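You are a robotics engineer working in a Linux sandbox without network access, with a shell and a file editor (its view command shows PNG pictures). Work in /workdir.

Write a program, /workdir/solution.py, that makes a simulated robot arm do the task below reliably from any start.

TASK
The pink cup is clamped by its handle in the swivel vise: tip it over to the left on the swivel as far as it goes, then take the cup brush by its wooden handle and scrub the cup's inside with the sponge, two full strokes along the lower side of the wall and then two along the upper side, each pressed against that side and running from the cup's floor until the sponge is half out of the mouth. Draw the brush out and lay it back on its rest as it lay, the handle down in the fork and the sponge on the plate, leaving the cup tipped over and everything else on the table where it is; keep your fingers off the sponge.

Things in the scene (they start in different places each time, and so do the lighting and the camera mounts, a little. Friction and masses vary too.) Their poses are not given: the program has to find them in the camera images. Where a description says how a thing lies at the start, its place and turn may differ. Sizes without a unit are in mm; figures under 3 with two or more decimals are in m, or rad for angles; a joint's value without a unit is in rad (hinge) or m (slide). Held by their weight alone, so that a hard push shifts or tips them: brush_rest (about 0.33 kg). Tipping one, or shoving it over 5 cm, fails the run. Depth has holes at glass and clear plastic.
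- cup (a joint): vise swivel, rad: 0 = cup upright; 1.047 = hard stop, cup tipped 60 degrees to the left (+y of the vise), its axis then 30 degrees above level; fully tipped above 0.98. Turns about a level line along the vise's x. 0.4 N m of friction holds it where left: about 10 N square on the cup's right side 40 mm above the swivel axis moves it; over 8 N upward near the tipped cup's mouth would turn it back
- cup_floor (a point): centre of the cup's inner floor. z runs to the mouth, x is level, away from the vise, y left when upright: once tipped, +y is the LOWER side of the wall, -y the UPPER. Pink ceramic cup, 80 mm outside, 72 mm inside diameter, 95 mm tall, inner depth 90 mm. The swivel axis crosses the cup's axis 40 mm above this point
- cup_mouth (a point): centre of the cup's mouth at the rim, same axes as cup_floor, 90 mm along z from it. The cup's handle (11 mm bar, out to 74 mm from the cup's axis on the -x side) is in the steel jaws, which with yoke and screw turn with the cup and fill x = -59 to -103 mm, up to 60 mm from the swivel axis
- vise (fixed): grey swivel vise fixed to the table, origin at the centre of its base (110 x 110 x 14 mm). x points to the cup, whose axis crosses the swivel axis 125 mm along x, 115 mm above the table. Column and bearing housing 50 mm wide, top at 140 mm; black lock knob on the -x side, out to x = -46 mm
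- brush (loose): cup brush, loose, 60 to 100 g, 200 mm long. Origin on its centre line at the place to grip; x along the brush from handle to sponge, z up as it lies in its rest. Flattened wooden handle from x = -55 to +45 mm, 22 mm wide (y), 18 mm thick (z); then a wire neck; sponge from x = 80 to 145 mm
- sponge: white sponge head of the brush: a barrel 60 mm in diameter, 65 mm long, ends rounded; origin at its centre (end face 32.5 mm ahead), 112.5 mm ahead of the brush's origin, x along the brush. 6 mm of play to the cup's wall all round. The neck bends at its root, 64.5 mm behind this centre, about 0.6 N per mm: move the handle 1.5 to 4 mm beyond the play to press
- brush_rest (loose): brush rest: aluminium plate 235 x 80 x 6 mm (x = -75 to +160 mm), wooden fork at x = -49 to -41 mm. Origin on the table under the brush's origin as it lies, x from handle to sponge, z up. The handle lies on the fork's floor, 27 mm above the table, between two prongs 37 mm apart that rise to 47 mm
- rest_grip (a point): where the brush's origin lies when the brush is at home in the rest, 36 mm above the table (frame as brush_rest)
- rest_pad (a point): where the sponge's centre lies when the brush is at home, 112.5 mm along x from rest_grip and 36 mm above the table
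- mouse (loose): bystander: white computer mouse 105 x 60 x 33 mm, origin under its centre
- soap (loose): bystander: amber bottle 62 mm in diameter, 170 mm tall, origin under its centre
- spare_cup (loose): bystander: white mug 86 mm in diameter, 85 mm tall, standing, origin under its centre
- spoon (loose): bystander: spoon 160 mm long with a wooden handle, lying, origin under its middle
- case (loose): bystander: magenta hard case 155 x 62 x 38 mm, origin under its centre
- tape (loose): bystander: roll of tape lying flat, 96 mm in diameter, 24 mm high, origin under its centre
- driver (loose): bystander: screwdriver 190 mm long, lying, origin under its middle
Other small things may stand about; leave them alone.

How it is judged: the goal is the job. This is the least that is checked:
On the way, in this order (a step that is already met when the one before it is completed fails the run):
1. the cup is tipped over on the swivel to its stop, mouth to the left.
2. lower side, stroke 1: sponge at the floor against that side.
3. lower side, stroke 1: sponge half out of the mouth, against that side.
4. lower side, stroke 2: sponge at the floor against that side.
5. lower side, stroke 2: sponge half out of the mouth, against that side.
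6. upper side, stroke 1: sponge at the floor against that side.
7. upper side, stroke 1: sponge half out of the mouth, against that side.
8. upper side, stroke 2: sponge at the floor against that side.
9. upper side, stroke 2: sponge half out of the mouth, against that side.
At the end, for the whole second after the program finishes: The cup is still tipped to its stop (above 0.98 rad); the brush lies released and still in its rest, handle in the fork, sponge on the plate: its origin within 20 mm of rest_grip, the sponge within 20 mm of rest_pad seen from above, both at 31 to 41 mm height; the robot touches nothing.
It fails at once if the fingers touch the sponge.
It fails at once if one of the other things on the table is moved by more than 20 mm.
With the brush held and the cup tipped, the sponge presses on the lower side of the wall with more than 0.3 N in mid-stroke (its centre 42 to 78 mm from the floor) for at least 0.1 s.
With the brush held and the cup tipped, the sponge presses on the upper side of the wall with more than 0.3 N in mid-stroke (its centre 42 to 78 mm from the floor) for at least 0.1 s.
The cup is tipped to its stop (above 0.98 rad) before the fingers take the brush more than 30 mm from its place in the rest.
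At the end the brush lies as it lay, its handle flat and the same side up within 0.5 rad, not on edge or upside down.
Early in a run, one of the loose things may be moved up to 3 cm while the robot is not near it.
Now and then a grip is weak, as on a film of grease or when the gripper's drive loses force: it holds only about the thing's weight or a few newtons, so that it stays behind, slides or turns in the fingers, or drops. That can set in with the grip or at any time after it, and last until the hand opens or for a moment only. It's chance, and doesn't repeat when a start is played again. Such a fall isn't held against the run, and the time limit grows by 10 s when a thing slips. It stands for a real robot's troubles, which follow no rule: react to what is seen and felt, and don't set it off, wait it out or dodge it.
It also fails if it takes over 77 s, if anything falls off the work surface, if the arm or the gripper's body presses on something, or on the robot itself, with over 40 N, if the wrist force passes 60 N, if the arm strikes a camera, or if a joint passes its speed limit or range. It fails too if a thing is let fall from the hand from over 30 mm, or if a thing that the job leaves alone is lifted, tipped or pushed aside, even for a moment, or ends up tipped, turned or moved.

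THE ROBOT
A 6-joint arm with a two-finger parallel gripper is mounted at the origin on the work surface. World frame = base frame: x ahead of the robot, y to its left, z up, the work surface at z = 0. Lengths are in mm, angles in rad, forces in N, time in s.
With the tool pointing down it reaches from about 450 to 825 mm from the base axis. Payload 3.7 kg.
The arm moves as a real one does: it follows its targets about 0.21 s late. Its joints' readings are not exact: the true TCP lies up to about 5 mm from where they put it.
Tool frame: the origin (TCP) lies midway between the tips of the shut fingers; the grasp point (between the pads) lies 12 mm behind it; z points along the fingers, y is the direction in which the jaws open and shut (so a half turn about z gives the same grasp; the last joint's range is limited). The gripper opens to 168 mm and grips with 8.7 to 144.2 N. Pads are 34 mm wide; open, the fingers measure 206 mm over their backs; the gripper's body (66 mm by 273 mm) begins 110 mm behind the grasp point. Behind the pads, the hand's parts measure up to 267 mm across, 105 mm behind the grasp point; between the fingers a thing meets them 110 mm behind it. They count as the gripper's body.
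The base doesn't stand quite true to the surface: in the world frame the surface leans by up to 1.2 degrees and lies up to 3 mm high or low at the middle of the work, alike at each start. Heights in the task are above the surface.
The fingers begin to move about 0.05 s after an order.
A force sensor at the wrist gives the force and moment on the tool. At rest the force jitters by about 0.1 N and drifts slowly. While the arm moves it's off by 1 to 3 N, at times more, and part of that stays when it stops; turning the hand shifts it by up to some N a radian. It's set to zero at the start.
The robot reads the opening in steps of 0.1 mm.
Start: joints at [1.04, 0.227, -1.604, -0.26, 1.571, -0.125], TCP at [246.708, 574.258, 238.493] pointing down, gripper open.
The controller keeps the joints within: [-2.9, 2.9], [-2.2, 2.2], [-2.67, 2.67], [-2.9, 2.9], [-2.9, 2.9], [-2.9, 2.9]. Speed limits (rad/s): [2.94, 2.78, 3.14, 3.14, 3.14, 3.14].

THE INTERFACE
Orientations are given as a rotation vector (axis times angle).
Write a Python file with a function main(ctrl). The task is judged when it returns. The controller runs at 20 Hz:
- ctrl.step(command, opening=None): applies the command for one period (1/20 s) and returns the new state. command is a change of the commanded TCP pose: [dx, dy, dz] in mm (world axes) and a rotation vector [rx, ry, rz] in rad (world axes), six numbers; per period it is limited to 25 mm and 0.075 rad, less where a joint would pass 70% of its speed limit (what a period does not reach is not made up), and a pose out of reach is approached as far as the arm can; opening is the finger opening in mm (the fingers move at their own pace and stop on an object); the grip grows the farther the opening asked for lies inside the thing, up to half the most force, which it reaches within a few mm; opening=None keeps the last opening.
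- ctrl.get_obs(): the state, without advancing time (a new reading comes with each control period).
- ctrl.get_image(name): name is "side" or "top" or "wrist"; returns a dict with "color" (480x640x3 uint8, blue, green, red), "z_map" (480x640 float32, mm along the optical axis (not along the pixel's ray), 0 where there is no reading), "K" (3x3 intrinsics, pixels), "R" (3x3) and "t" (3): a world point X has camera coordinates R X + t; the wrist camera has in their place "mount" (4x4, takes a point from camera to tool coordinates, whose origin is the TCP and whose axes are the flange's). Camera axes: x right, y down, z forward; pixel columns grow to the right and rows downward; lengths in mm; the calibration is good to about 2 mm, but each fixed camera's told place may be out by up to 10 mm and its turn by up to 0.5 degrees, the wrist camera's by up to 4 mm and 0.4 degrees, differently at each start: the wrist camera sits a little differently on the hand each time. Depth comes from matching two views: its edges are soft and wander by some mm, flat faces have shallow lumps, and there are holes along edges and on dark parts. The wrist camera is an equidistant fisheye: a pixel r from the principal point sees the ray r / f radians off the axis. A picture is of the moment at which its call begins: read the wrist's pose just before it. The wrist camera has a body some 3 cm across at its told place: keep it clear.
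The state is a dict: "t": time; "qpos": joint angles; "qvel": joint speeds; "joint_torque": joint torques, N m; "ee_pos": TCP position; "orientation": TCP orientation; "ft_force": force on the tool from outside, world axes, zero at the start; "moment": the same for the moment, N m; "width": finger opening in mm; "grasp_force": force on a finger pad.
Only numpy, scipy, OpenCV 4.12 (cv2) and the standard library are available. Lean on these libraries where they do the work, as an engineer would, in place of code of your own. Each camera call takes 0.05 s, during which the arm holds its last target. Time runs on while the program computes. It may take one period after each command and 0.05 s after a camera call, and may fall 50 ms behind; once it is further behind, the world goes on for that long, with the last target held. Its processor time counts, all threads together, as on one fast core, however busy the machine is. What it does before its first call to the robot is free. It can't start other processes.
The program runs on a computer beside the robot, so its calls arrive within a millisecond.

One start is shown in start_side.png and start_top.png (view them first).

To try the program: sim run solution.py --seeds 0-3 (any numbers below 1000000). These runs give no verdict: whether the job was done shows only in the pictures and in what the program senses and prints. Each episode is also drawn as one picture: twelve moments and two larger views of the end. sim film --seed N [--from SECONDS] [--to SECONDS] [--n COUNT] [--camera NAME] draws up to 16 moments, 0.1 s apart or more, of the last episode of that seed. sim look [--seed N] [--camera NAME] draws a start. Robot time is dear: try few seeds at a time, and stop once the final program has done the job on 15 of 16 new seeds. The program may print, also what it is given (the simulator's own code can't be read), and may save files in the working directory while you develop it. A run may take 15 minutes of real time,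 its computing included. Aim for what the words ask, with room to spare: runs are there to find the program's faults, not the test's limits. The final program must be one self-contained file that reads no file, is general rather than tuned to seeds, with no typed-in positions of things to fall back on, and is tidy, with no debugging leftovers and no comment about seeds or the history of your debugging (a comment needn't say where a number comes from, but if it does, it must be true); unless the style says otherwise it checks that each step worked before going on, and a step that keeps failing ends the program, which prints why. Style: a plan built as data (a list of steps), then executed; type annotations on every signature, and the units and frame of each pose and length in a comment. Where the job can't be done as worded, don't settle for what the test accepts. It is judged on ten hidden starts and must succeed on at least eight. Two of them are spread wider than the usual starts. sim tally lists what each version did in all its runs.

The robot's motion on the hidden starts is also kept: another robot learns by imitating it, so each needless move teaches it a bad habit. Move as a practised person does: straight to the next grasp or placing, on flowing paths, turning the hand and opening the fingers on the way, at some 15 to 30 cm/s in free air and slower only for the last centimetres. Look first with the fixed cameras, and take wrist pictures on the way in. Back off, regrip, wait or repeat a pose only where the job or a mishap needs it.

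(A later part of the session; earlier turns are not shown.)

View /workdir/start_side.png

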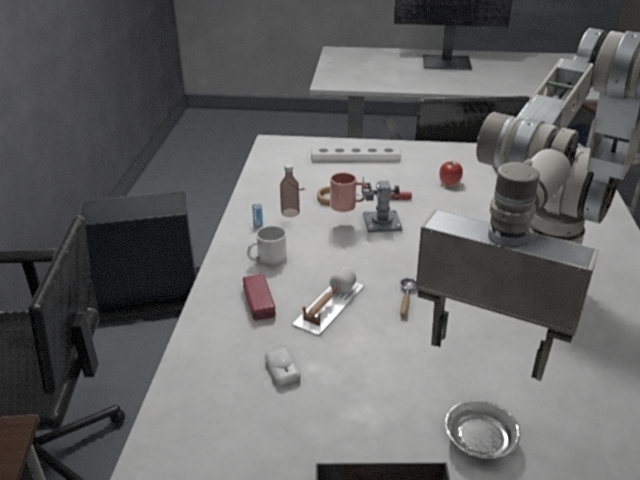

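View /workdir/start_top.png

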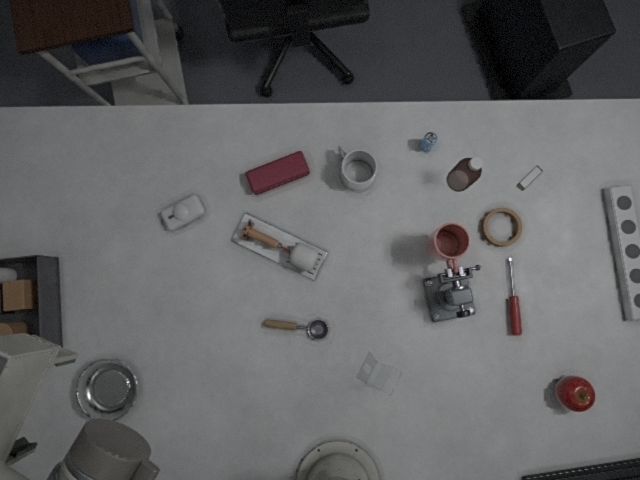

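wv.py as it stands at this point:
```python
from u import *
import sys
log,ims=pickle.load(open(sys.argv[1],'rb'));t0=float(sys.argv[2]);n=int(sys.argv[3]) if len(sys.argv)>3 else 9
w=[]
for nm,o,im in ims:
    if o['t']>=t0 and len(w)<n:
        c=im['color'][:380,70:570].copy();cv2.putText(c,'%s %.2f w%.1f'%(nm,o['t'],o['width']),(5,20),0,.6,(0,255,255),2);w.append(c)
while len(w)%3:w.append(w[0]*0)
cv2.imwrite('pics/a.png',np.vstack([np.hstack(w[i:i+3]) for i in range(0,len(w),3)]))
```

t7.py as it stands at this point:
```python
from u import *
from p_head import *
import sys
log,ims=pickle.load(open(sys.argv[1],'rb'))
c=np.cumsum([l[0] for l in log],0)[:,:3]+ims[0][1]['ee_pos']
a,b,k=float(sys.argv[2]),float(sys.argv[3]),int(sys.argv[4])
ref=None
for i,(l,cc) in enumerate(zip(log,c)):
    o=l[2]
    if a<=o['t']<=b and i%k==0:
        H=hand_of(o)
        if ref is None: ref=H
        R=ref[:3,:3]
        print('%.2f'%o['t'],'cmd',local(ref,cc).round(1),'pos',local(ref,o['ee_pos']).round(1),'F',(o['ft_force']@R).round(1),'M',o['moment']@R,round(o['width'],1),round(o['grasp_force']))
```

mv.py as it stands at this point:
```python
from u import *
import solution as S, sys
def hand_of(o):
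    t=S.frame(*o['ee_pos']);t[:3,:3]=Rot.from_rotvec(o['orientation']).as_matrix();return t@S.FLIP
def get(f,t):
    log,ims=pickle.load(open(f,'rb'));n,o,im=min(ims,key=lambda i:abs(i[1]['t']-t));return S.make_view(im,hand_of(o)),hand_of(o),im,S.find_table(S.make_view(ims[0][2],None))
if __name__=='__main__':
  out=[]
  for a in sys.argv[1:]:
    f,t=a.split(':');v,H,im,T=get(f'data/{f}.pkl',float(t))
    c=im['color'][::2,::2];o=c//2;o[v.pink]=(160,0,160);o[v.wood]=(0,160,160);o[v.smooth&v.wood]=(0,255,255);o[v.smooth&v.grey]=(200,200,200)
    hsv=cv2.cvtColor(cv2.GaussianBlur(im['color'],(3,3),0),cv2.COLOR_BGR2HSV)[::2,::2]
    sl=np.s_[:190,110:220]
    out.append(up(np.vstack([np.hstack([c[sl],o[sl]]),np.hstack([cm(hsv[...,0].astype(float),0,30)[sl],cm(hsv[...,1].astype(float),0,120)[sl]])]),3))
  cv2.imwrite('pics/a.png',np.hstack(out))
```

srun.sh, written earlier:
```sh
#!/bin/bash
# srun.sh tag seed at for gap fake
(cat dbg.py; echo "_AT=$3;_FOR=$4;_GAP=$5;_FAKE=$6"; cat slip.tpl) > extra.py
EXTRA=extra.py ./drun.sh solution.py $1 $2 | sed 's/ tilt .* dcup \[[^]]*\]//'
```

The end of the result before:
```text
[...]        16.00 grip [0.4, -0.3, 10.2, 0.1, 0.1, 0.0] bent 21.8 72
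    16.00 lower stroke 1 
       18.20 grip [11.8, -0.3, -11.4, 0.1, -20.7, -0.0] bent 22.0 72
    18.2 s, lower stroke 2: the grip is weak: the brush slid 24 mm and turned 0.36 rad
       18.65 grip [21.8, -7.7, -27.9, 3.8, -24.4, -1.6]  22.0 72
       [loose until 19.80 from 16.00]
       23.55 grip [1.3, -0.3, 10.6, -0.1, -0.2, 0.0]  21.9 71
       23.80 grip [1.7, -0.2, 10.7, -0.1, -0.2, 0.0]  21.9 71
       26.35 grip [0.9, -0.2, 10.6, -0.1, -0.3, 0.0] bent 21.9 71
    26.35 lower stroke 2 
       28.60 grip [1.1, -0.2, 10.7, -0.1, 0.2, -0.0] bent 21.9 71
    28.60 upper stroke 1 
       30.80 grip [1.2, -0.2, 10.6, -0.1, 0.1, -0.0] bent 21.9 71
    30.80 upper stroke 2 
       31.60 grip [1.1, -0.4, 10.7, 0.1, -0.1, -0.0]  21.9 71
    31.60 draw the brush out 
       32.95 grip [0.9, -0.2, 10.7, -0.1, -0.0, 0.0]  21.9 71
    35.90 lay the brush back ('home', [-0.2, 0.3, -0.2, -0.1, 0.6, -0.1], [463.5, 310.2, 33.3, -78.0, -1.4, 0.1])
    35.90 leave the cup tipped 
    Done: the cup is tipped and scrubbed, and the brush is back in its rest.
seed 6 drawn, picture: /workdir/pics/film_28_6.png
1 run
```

```bash
cd /workdir; python3 wv.py data/w2_6.pkl 18 6; cp pics/a.png pics/b.png; ./srun.sh w3 8 1.6 0.4 30 0 | grep -v bent; ./srun.sh w4 10 1.3 0.35 21.97 1 | grep -v bent; ./srun.sh w5 7 13.4 0.4 30 0 | grep -v bent
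```

View /workdir/pics/b.png

```text
seed 8: ran (35.4 s)
  peaks (forces smoothed over 0.04 s; joint_speed as a share of its limit): {'wrist_N': 20.14, 'joint_speed': 0.5}
  printed:
    0.00 look over the table tilt 0.000 floor None press [2.7 2.7] dcup None 
    6.15 tip the cup 
    6.15 look for the brush again 
    6.65 see that the cup is tipped 
       10.05 grip [1.2, 1.6, 10.3, -0.3, 0.3, -0.0]  21.8 72
    10.05 take the brush 
       11.20 grip [1.2, 1.6, 10.4, -0.2, 0.3, -0.0]  21.8 72
       [loose until 11.60 from 11.15]
    11.8 s, enter the cup: the brush slipped out of the fingers
       15.20 grip [0.9, 1.6, 10.0, -0.3, 0.4, -0.0]  21.8 72
       16.30 grip [1.0, 1.2, 10.2, -0.2, 0.5, -0.0]  21.8 72
       17.25 grip [0.6, 2.2, 10.1, -0.6, 0.4, -0.0]  21.8 72
    17.25 enter the cup 
    19.70 lower stroke 1 
    21.9 s, lower stroke 2: the brush shifted in the fingers
       22.55 grip [1.4, 1.8, 10.1, -0.2, -2.0, 0.0]  21.8 72
    25.00 lower stroke 2 
    27.25 upper stroke 1 
    29.45 upper stroke 2 
       30.25 grip [1.1, 1.8, 10.1, -0.2, -1.9, 0.0]  21.8 72
    30.25 draw the brush out 
       31.10 grip [1.2, 1.5, 10.0, -0.1, -2.0, 0.0]  21.8 72
    34.05 lay the brush back ('home', [-0.9, 0.2, -0.1, -0.2, 0.2, -0.7], [506.9, 166.6, 33.8, -112.4, -0.8, 0.6])
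    34.05 leave the cup tipped 
    Done: the cup is tipped and scrubbed, and the brush is back in its rest.
seed 8 drawn, picture: /workdir/pics/film_29_8.png
1 run
seed 10: ran (40.13 s, 0.08 s of it while the program computed)
  peaks (forces smoothed over 0.04 s; joint_speed as a share of its limit): {'wrist_N': 26.6, 'joint_speed': 0.21}
  printed:
    0.00 look over the table tilt 0.000 floor None press [2.7 2.7] dcup None 
    6.30 tip the cup 
    6.30 look for the brush again 
    6.85 see that the cup is tipped 
       10.65 grip [1.5, 2.8, 9.9, -0.0, 0.2, -0.0]  21.8 72
    10.65 take the brush 
       [loose until 11.85 from 11.45]
       12.20 grip [1.0, 3.6, 3.6, 0.0, 31.5, 0.0]  21.8 72
    12.2 s, enter the cup: the grip is weak: the brush slid 6 mm and turned 0.55 rad
       12.65 grip [1.4, 3.2, 3.5, 0.2, 31.5, 0.1]  21.8 72
       15.45 grip [1.2, 3.4, 3.6, 0.2, 31.6, 0.1]  21.8 72
       22.15 grip [0.9, 3.2, 10.3, -0.1, 0.3, -0.0]  21.8 72
       23.70 grip [0.6, 2.9, 10.4, 0.2, 0.3, 0.0]  21.8 72
       24.65 grip [0.9, 3.4, 10.3, -0.2, 0.3, -0.0]  21.8 72
    24.65 enter the cup 
    27.10 lower stroke 1 
    29.30 lower stroke 2 
    31.55 upper stroke 1 
    33.75 upper stroke 2 
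       34.55 grip [0.8, 3.1, 10.4, 0.0, 0.4, 0.0]  21.8 72
    34.55 draw the brush out 
       35.75 grip [0.6, 3.0, 10.3, -0.0, 0.3, -0.0]  21.8 72
    38.70 lay the brush back ('home', [-0.2, 1.1, -0.1, -0.2, -0.1, -0.3], [469.5, 266.2, 30.0, -96.9, -0.5, 0.3])
    38.70 leave the cup tipped 
    Done: the cup is tipped and scrubbed, and the brush is back in its rest.
seed 10 drawn, picture: /workdir/pics/film_30_10.png
1 run
seed 7: ran (33.55 s)
  peaks (forces smoothed over 0.04 s; joint_speed as a share of its limit): {'wrist_N': 18.65, 'joint_speed': 0.29}
  printed:
    0.00 look over the table tilt 0.000 floor None press [2.7 2.7] dcup None 
    6.60 tip the cup 
    6.60 look for the brush again 
    7.15 see that the cup is tipped 
       10.85 grip [1.1, 1.2, 10.4, 0.1, 0.3, 0.0]  21.8 72
    10.85 take the brush 
       12.40 grip [1.5, 1.5, 10.5, -0.0, 0.3, -0.0]  21.8 72
       13.35 grip [1.2, 1.2, 10.4, 0.1, 0.2, 0.0]  21.8 72
    13.35 enter the cup 
    15.80 lower stroke 1 
    18.00 lower stroke 2 
    20.25 upper stroke 1 
    22.45 upper stroke 2 
       23.25 grip [1.2, 1.5, 10.4, 0.0, 0.3, 0.0]  21.8 72
    23.25 draw the brush out 
       [loose until 24.20 from 23.75]
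    24.4 s, lay the brush back: the brush slipped out of the fingers
       27.95 grip [0.6, 1.2, 10.6, 0.1, 0.2, 0.0]  21.8 72
       29.25 grip [0.6, 1.5, 10.7, 0.1, 0.2, 0.0]  21.8 72
    32.20 lay the brush back ('home', [-0.2, 0.8, -0.0, -0.0, 0.3, -0.4], [457.4, 201.6, 32.3, -75.5, -1.1, 0.4])
    32.20 leave the cup tipped 
    Done: the cup is tipped and scrubbed, and the brush is back in its rest.
seed 7 drawn, picture: /workdir/pics/film_31_7.png
1 run
```

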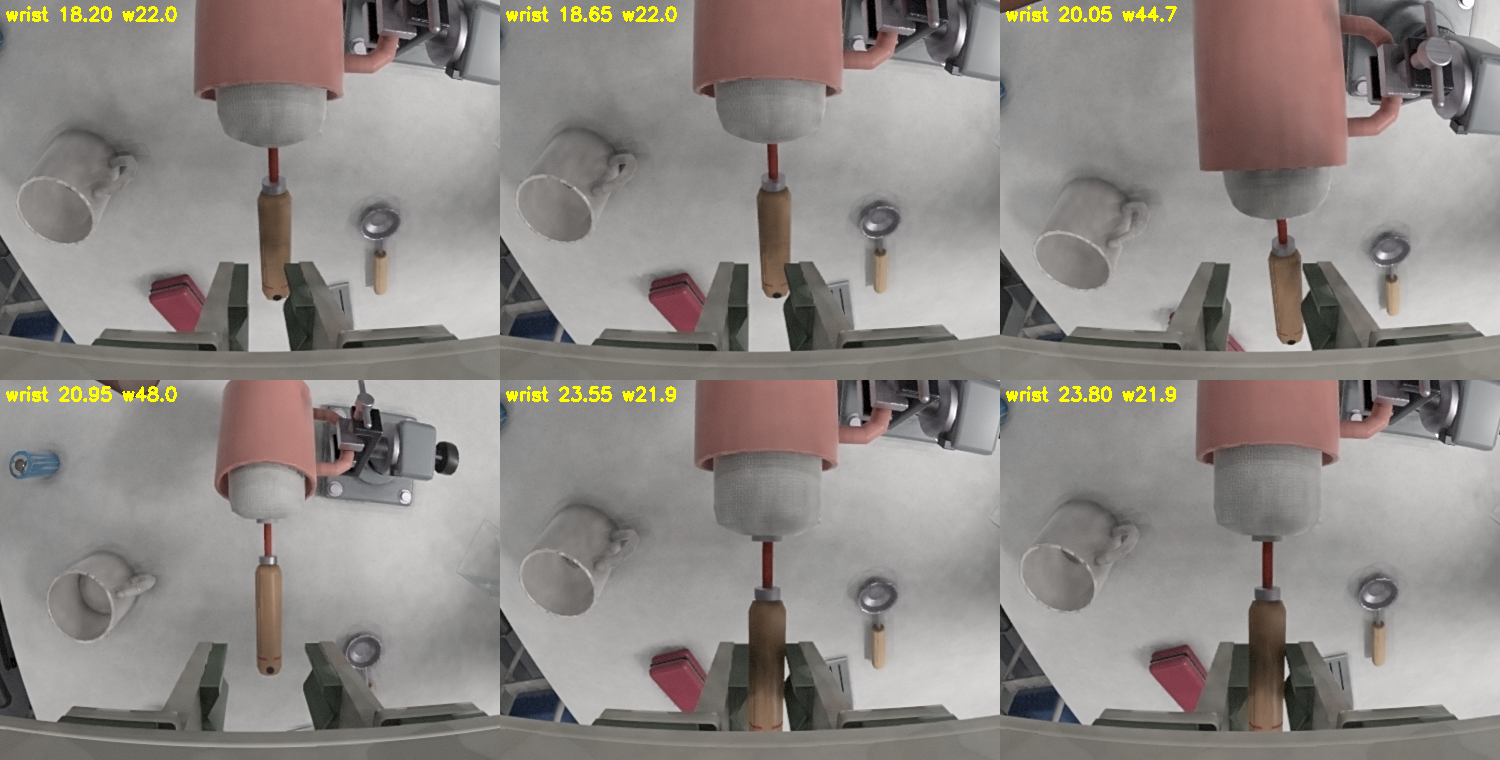

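```bash
cd /workdir; python3 wv.py data/w3_8.pkl 11.5 3; cp pics/a.png pics/b1.png; python3 wv.py data/w5_7.pkl 24.5 3; cp pics/a.png pics/b2.png; python3 wv.py data/w4_10.pkl 15 3; python3 -c "
import cv2,numpy as np
cv2.imwrite('pics/b.png',np.vstack([cv2.imread('pics/'+n+'.png') for n in('b1','b2','a')]))"; python3 t7.py data/w4_10.pkl 15.4 19.5 2; sim film --seed 10 --from 15.5 --to 19 --n 12 --camera side
```

View /workdir/pics/b.png

```text
15.45 cmd [-0.2 -1.6 -0.4] pos [0. 0. 0.] F [-0.2  0.2 -0.6] M [-0.07  0.06 -0.01] 21.8 72
15.60 cmd [ 0.  -1.6 -2.6] pos [ 0.2 -0.8 -0.2] F [ 0.1  0.8 -0.7] M [-0.01  0.04 -0.02] 21.8 72
15.70 cmd [ 0.6 -1.7 -7.8] pos [ 0.3 -1.3 -1.1] F [ 0.4  0.4 -0.5] M [-0.03  0.03 -0.01] 21.8 72
15.80 cmd [  1.4  -1.9 -15.8] pos [ 0.3 -1.3 -3. ] F [ 0.2  1.1 -0.2] M [-0.01  0.04 -0.01] 21.8 72
15.90 cmd [  2.2  -2.1 -24.6] pos [ 0.4 -1.5 -7.9] F [ 0.1  0.6 -0.2] M [-0.02  0.04 -0.01] 21.8 72
16.00 cmd [  3.1  -2.3 -33.4] pos [  0.8  -2.1 -15.9] F [0.3 0.8 0.1] M [-0.03  0.06 -0.01] 21.8 72
16.10 cmd [  4.   -2.5 -42.2] pos [  1.8  -2.4 -24.7] F [ 0.9  1.3 -0.5] M [-0.02  0.04 -0.01] 21.8 72
16.20 cmd [  4.9  -2.6 -51. ] pos [  2.8  -2.4 -33.4] F [ 0.3  1.2 -0.8] M [-0.01  0.04 -0.01] 21.8 72
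16.30 cmd [  5.7  -2.8 -59.8] pos [  3.7  -2.4 -42. ] F [-0.1  0.7 -0.9] M [-0.02  0.03 -0.02] 21.8 72
16.40 cmd [  6.6  -3.  -68.6] pos [  4.6  -2.5 -50.6] F [-0.3  0.6 -0.6] M [-0.02  0.03 -0.02] 21.8 72
16.50 cmd [  7.5  -3.2 -77.4] pos [  5.5  -2.6 -59.3] F [ 0.2  1.1 -0.8] M [-0.02  0.03 -0.01] 21.8 72
16.60 cmd [  8.4  -3.4 -86.2] pos [  6.4  -2.8 -68.1] F [-0.3  0.5 -0.3] M [-0.02  0.03 -0.01] 21.8 72
16.70 cmd [  9.3  -3.6 -94.9] pos [  7.2  -3.  -76.9] F [-0.3  0.4  0. ] M [-0.02  0.03 -0.  ] 21.8 72
16.80 cmd [  10.1   -3.8 -103.7] pos [  8.1  -3.2 -85.7] F [-1.1  1.1 -0.5] M [-0.02  0.05 -0.01] 21.8 72
16.90 cmd [  11.    -3.9 -112.5] pos [  9.   -3.4 -94.5] F [ 0.2  0.6 -0.7] M [-0.02  0.05 -0.01] 21.8 72
17.00 cmd [  11.9   -4.1 -121.3] pos [   9.9   -3.5 -103.2] F [ 0.   0.8 -1.4] M [-0.01  0.03 -0.01] 21.8 72
17.10 cmd [  12.8   -4.3 -130.1] pos [  10.7   -3.7 -112. ] F [-0.2  0.9 -0.5] M [-0.01  0.04 -0.01] 21.8 72
17.20 cmd [  13.6   -4.5 -138.9] pos [  11.6   -3.9 -120.8] F [-0.4  0.6 -0.3] M [-0.02  0.04 -0.01] 21.8 72
17.30 cmd [  14.5   -4.7 -147.7] pos [  12.5   -4.1 -129.6] F [-0.5  0.  -0.6] M [-0.01  0.04 -0.  ] 21.8 72
17.40 cmd [  15.2   -4.8 -154.3] pos [  13.4   -4.3 -138.4] F [0.4 1.1 0.3] M [-0.01  0.05 -0.  ] 21.8 72
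17.50 cmd [  15.5   -4.9 -158. ] pos [  14.3   -4.7 -146.7] F [-0.4  1.  -1.1] M [-0.01  0.02 -0.01] 21.8 72
17.60 cmd [  15.6   -4.9 -158.7] pos [  15.1   -5.1 -153.1] F [ 0.5  0.6 -2.3] M [-0.01  0.03 -0.02] 21.8 72
17.70 cmd [  15.3   -4.9 -159.3] pos [  15.4   -5.2 -156.5] F [ 0.3  0.1 -1.5] M [-0.02  0.03 -0.01] 21.8 72
17.80 cmd [  14.    -4.9 -162.2] pos [  15.2   -4.7 -157.4] F [ 0.1  0.7 -0.7] M [-0.03  0.02 -0.02] 21.8 72
17.90 cmd [  11.6   -4.9 -167.4] pos [  14.7   -3.9 -158.2] F [ 0.5  1.  -0.2] M [-0.01  0.   -0.02] 21.9 27
18.00 cmd [   8.5   -4.9 -174.5] pos [  13.3   -3.4 -161.1] F [-0.7  0.9  2.6] M [-0.06  0.11 -0.02] 21.9 27
18.10 cmd [   5.9   -4.9 -181.7] pos [  10.7   -3.4 -166.5] F [-2.1  0.5  5.1] M [-0.03  0.25 -0.02] 21.9 27
18.20 cmd [   3.6   -4.9 -189.2] pos [   8.    -4.2 -173.8] F [-1.4  1.3  4. ] M [0.02 0.23 0.01] 21.9 27
18.30 cmd [   1.8   -4.9 -196.9] pos [   5.7   -4.8 -181.7] F [-1.8  0.5  3.5] M [0.06 0.2  0.02] 21.9 27
18.40 cmd [   0.4   -4.9 -204.7] pos [   3.5   -4.9 -189.2] F [-2.5  0.8  3.4] M [0.05 0.22 0.01] 21.9 28
18.50 cmd [  -0.6   -4.9 -212.7] pos [   1.7   -4.8 -196.7] F [-1.3  0.8  3.1] M [0.03 0.2  0.02] 21.9 28
18.60 cmd [  -1.2   -4.9 -220.1] pos [   0.4   -4.8 -204.5] F [-2.3  0.5  2.6] M [0.02 0.15 0.  ] 21.9 28
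18.70 cmd [  -1.6   -4.9 -224.9] pos [  -0.5   -4.9 -212.3] F [-2.2  1.   2.2] M [0.02 0.14 0.01] 21.9 28
18.80 cmd [  -1.7   -4.9 -226.9] pos [  -0.9   -5.3 -219.3] F [-1.7  0.7  1.5] M [0.04 0.12 0.02] 21.9 28
18.90 cmd [  -1.7   -4.9 -226.9] pos [  -1.2   -5.4 -223.8] F [-2.   0.6  2.6] M [0.04 0.15 0.02] 21.9 28
19.00 cmd [  -1.7   -4.9 -226.9] pos [  -1.6   -5.1 -225.5] F [-1.1  0.6  3. ] M [-0.05 -0.07 -0.01] 21.9 28
19.10 cmd [  -1.7   -4.9 -226.9] pos [  -1.7   -4.9 -225.8] F [0.1 0.5 0. ] M [-0.01  0.   -0.01] 25.3 0
19.20 cmd [  -1.7   -4.9 -226.9] pos [  -1.7   -4.8 -225.8] F [ 0.2  0.6 -0. ] M [-0.02  0.   -0.01] 38.8 0
19.30 cmd [  -1.7   -4.9 -225.7] pos [  -1.7   -4.7 -226. ] F [0.1 0.6 0.1] M [-0.02  0.02 -0.02] 46.9 0
19.40 cmd [  -1.7   -4.9 -219.9] pos [  -1.7   -4.8 -226. ] F [-0.1  0.9  0.2] M [ 0.01  0.03 -0.  ] 47.9 0
19.50 cmd [  -1.6   -4.8 -209.4] pos [  -1.    -6.1 -225.3] F [ 0.3  0.7 -1. ] M [-0.03  0.01 -0.01] 48.0 0
picture: /workdir/pics/part_0_10.png
```

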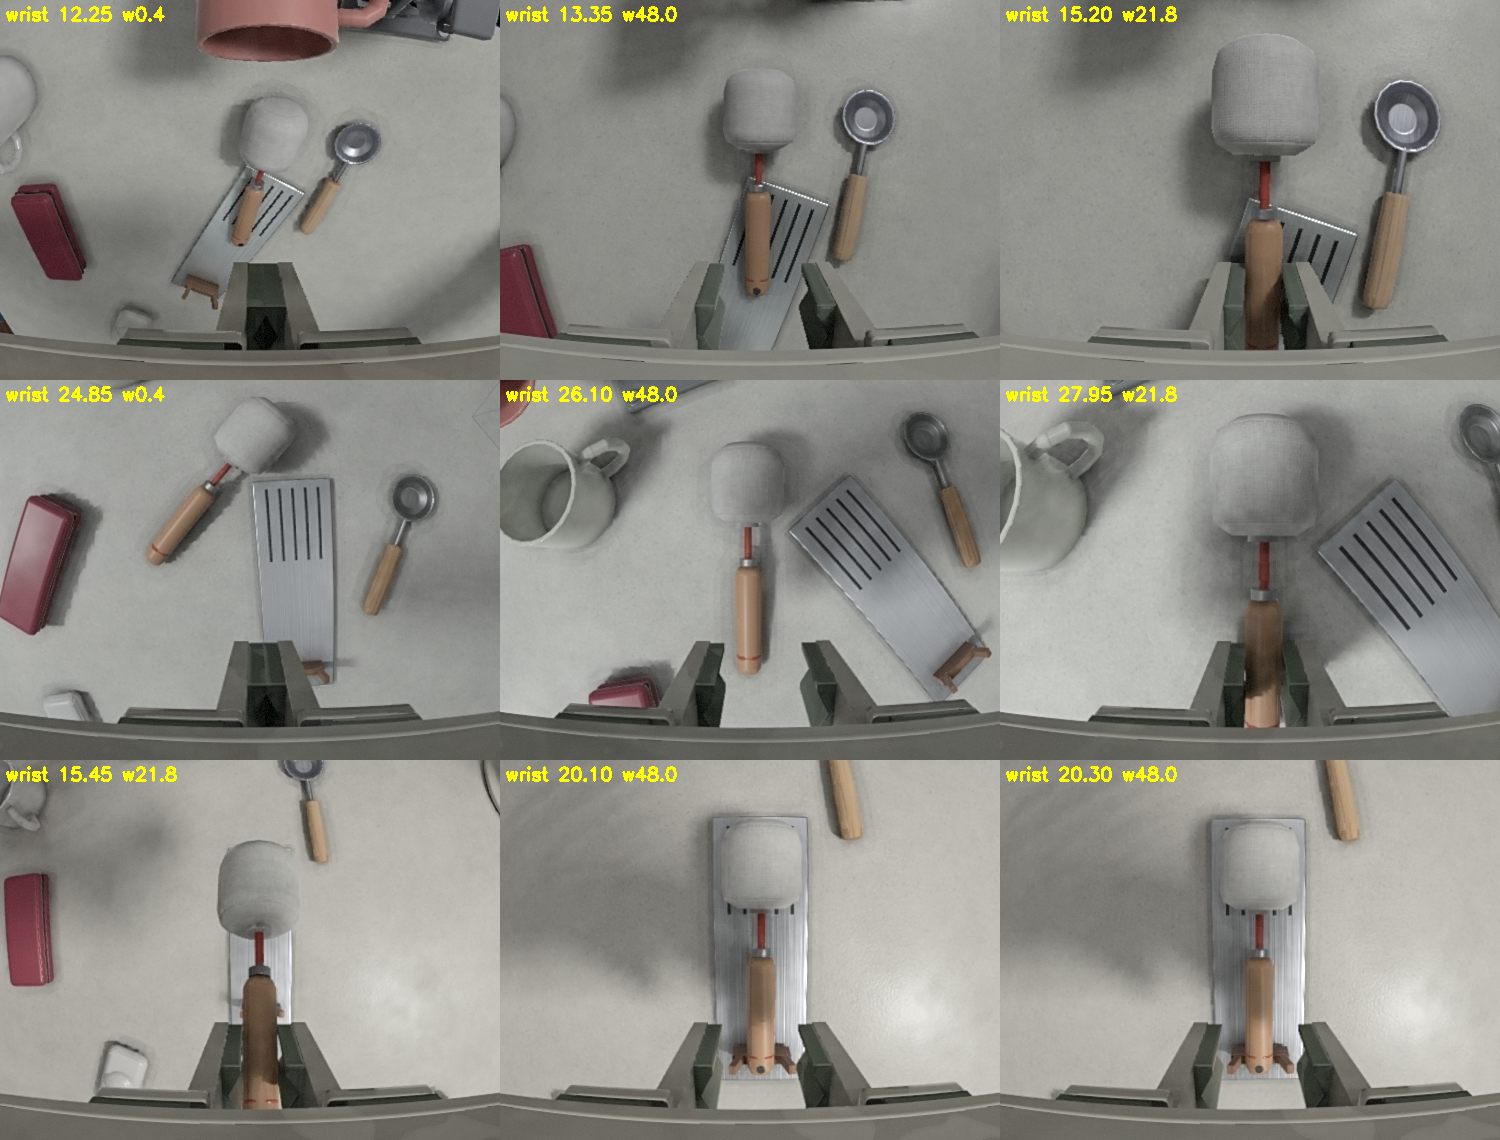

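```bash
cd /workdir; cat > t9.py <<'E'
from mv import *
import glob
out=[]
for f in sorted(glob.glob('data/a_*.pkl')+glob.glob('data/w*.pkl')):
    log,ims=pickle.load(open(f,'rb'));v=S.make_view(ims[0][2],None);T=S.find_table(v);c=S.find_cup(v,T)
    n,o,im=ims[-1];v=S.make_view(im,hand_of(o));b=S.find_brush(v,T,c)
    p=S.local(b,v.points);m=(abs(p[...,0]+49)<4)&(abs(p[...,1])<4)&(abs(p[...,2]-5)<8)
    r,cc=np.nonzero(m)
    F=np.array([np.linalg.norm(l[2]['ft_force']) for l in log])
    print(f,m.sum(),v.wood[m].mean().round(2),v.area[m&v.wood].sum().round(),'peak',F.max().round(),log[F.argmax()][2]['t'])
    y,x=int(r.mean()*2),int(cc.mean()*2);a=im['color'].copy();k=a.copy();k[r*2,cc*2]=(0,255,0);out.append(up(np.vstack([a[y-20:y+20,x-18:x+18],k[y-20:y+20,x-18:x+18]]),4))
cv2.imwrite('pics/a.png',np.hstack(out))
E
python3 t9.py; sim tally | tail -12
```

View /workdir/pics/a.png

```text
data/a_0.pkl 6 0.33 5.0 peak 17.0 6.35
data/a_1.pkl 14 0.71 27.0 peak 20.0 6.05
data/a_4.pkl 10 1.0 26.0 peak 26.0 5.7
data/a_5.pkl 14 0.43 16.0 peak 22.0 5.9
data/a_7.pkl 15 0.8 32.0 peak 21.0 6.0
data/a_9.pkl 8 0.88 19.0 peak 22.0 6.15
data/w1_3.pkl 10 1.0 27.0 peak 19.0 6.85
data/w2_6.pkl 10 0.9 24.0 peak 19.0 6.2
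data/w3_8.pkl 10 1.0 27.0 peak 22.0 18.75
data/w4_10.pkl 11 0.91 27.0 peak 27.0 6.15
data/w5_7.pkl 15 1.0 40.0 peak 20.0 6.4
version 1, grab.py: 2 runs, on seeds 0-1; peak wrist force 0 N, highest fall 0 mm, largest shift of a thing to be left alone 0 mm
version 2, grab.py: 12 runs, on seeds 0-11; peak wrist force 0 N, highest fall 0 mm, largest shift of a thing to be left alone 0 mm
version 3, dev.py: 3 runs, on seeds 2,5,7; peak wrist force 2 N, highest fall 0 mm, largest shift of a thing to be left alone 0 mm
version 4, dev.py: 2 runs, on seeds 2,5; peak wrist force 23 N, highest fall 0 mm, largest shift of a thing to be left alone 0 mm
version 5, dev.py: 3 runs, on seeds 0,5,9; peak wrist force 21 N, highest fall 0 mm, largest shift of a thing to be left alone 0 mm
version 6, dev.py: 4 runs, on seeds 1,4,7,9; peak wrist force 26 N, highest fall 0 mm, largest shift of a thing to be left alone 0 mm
version 7, dev.py: 1 runs, on seeds 3; peak wrist force 18 N, highest fall 11 mm, largest shift of a thing to be left alone 0 mm
version 8, dev.py: 1 runs, on seeds 6; peak wrist force 17 N, highest fall 19 mm, largest shift of a thing to be left alone 0 mm
version 9, dev.py: 1 runs, on seeds 8; peak wrist force 20 N, highest fall 100 mm, largest shift of a thing to be left alone 0 mm
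version 10, dev.py: 1 runs, on seeds 10; peak wrist force 27 N, highest fall 0 mm, largest shift of a thing to be left alone 0 mm
version 11, dev.py: 1 runs, on seeds 7; peak wrist force 19 N, highest fall 127 mm, largest shift of a thing to be left alone 0 mm
The program as it stands hasn't run.
```

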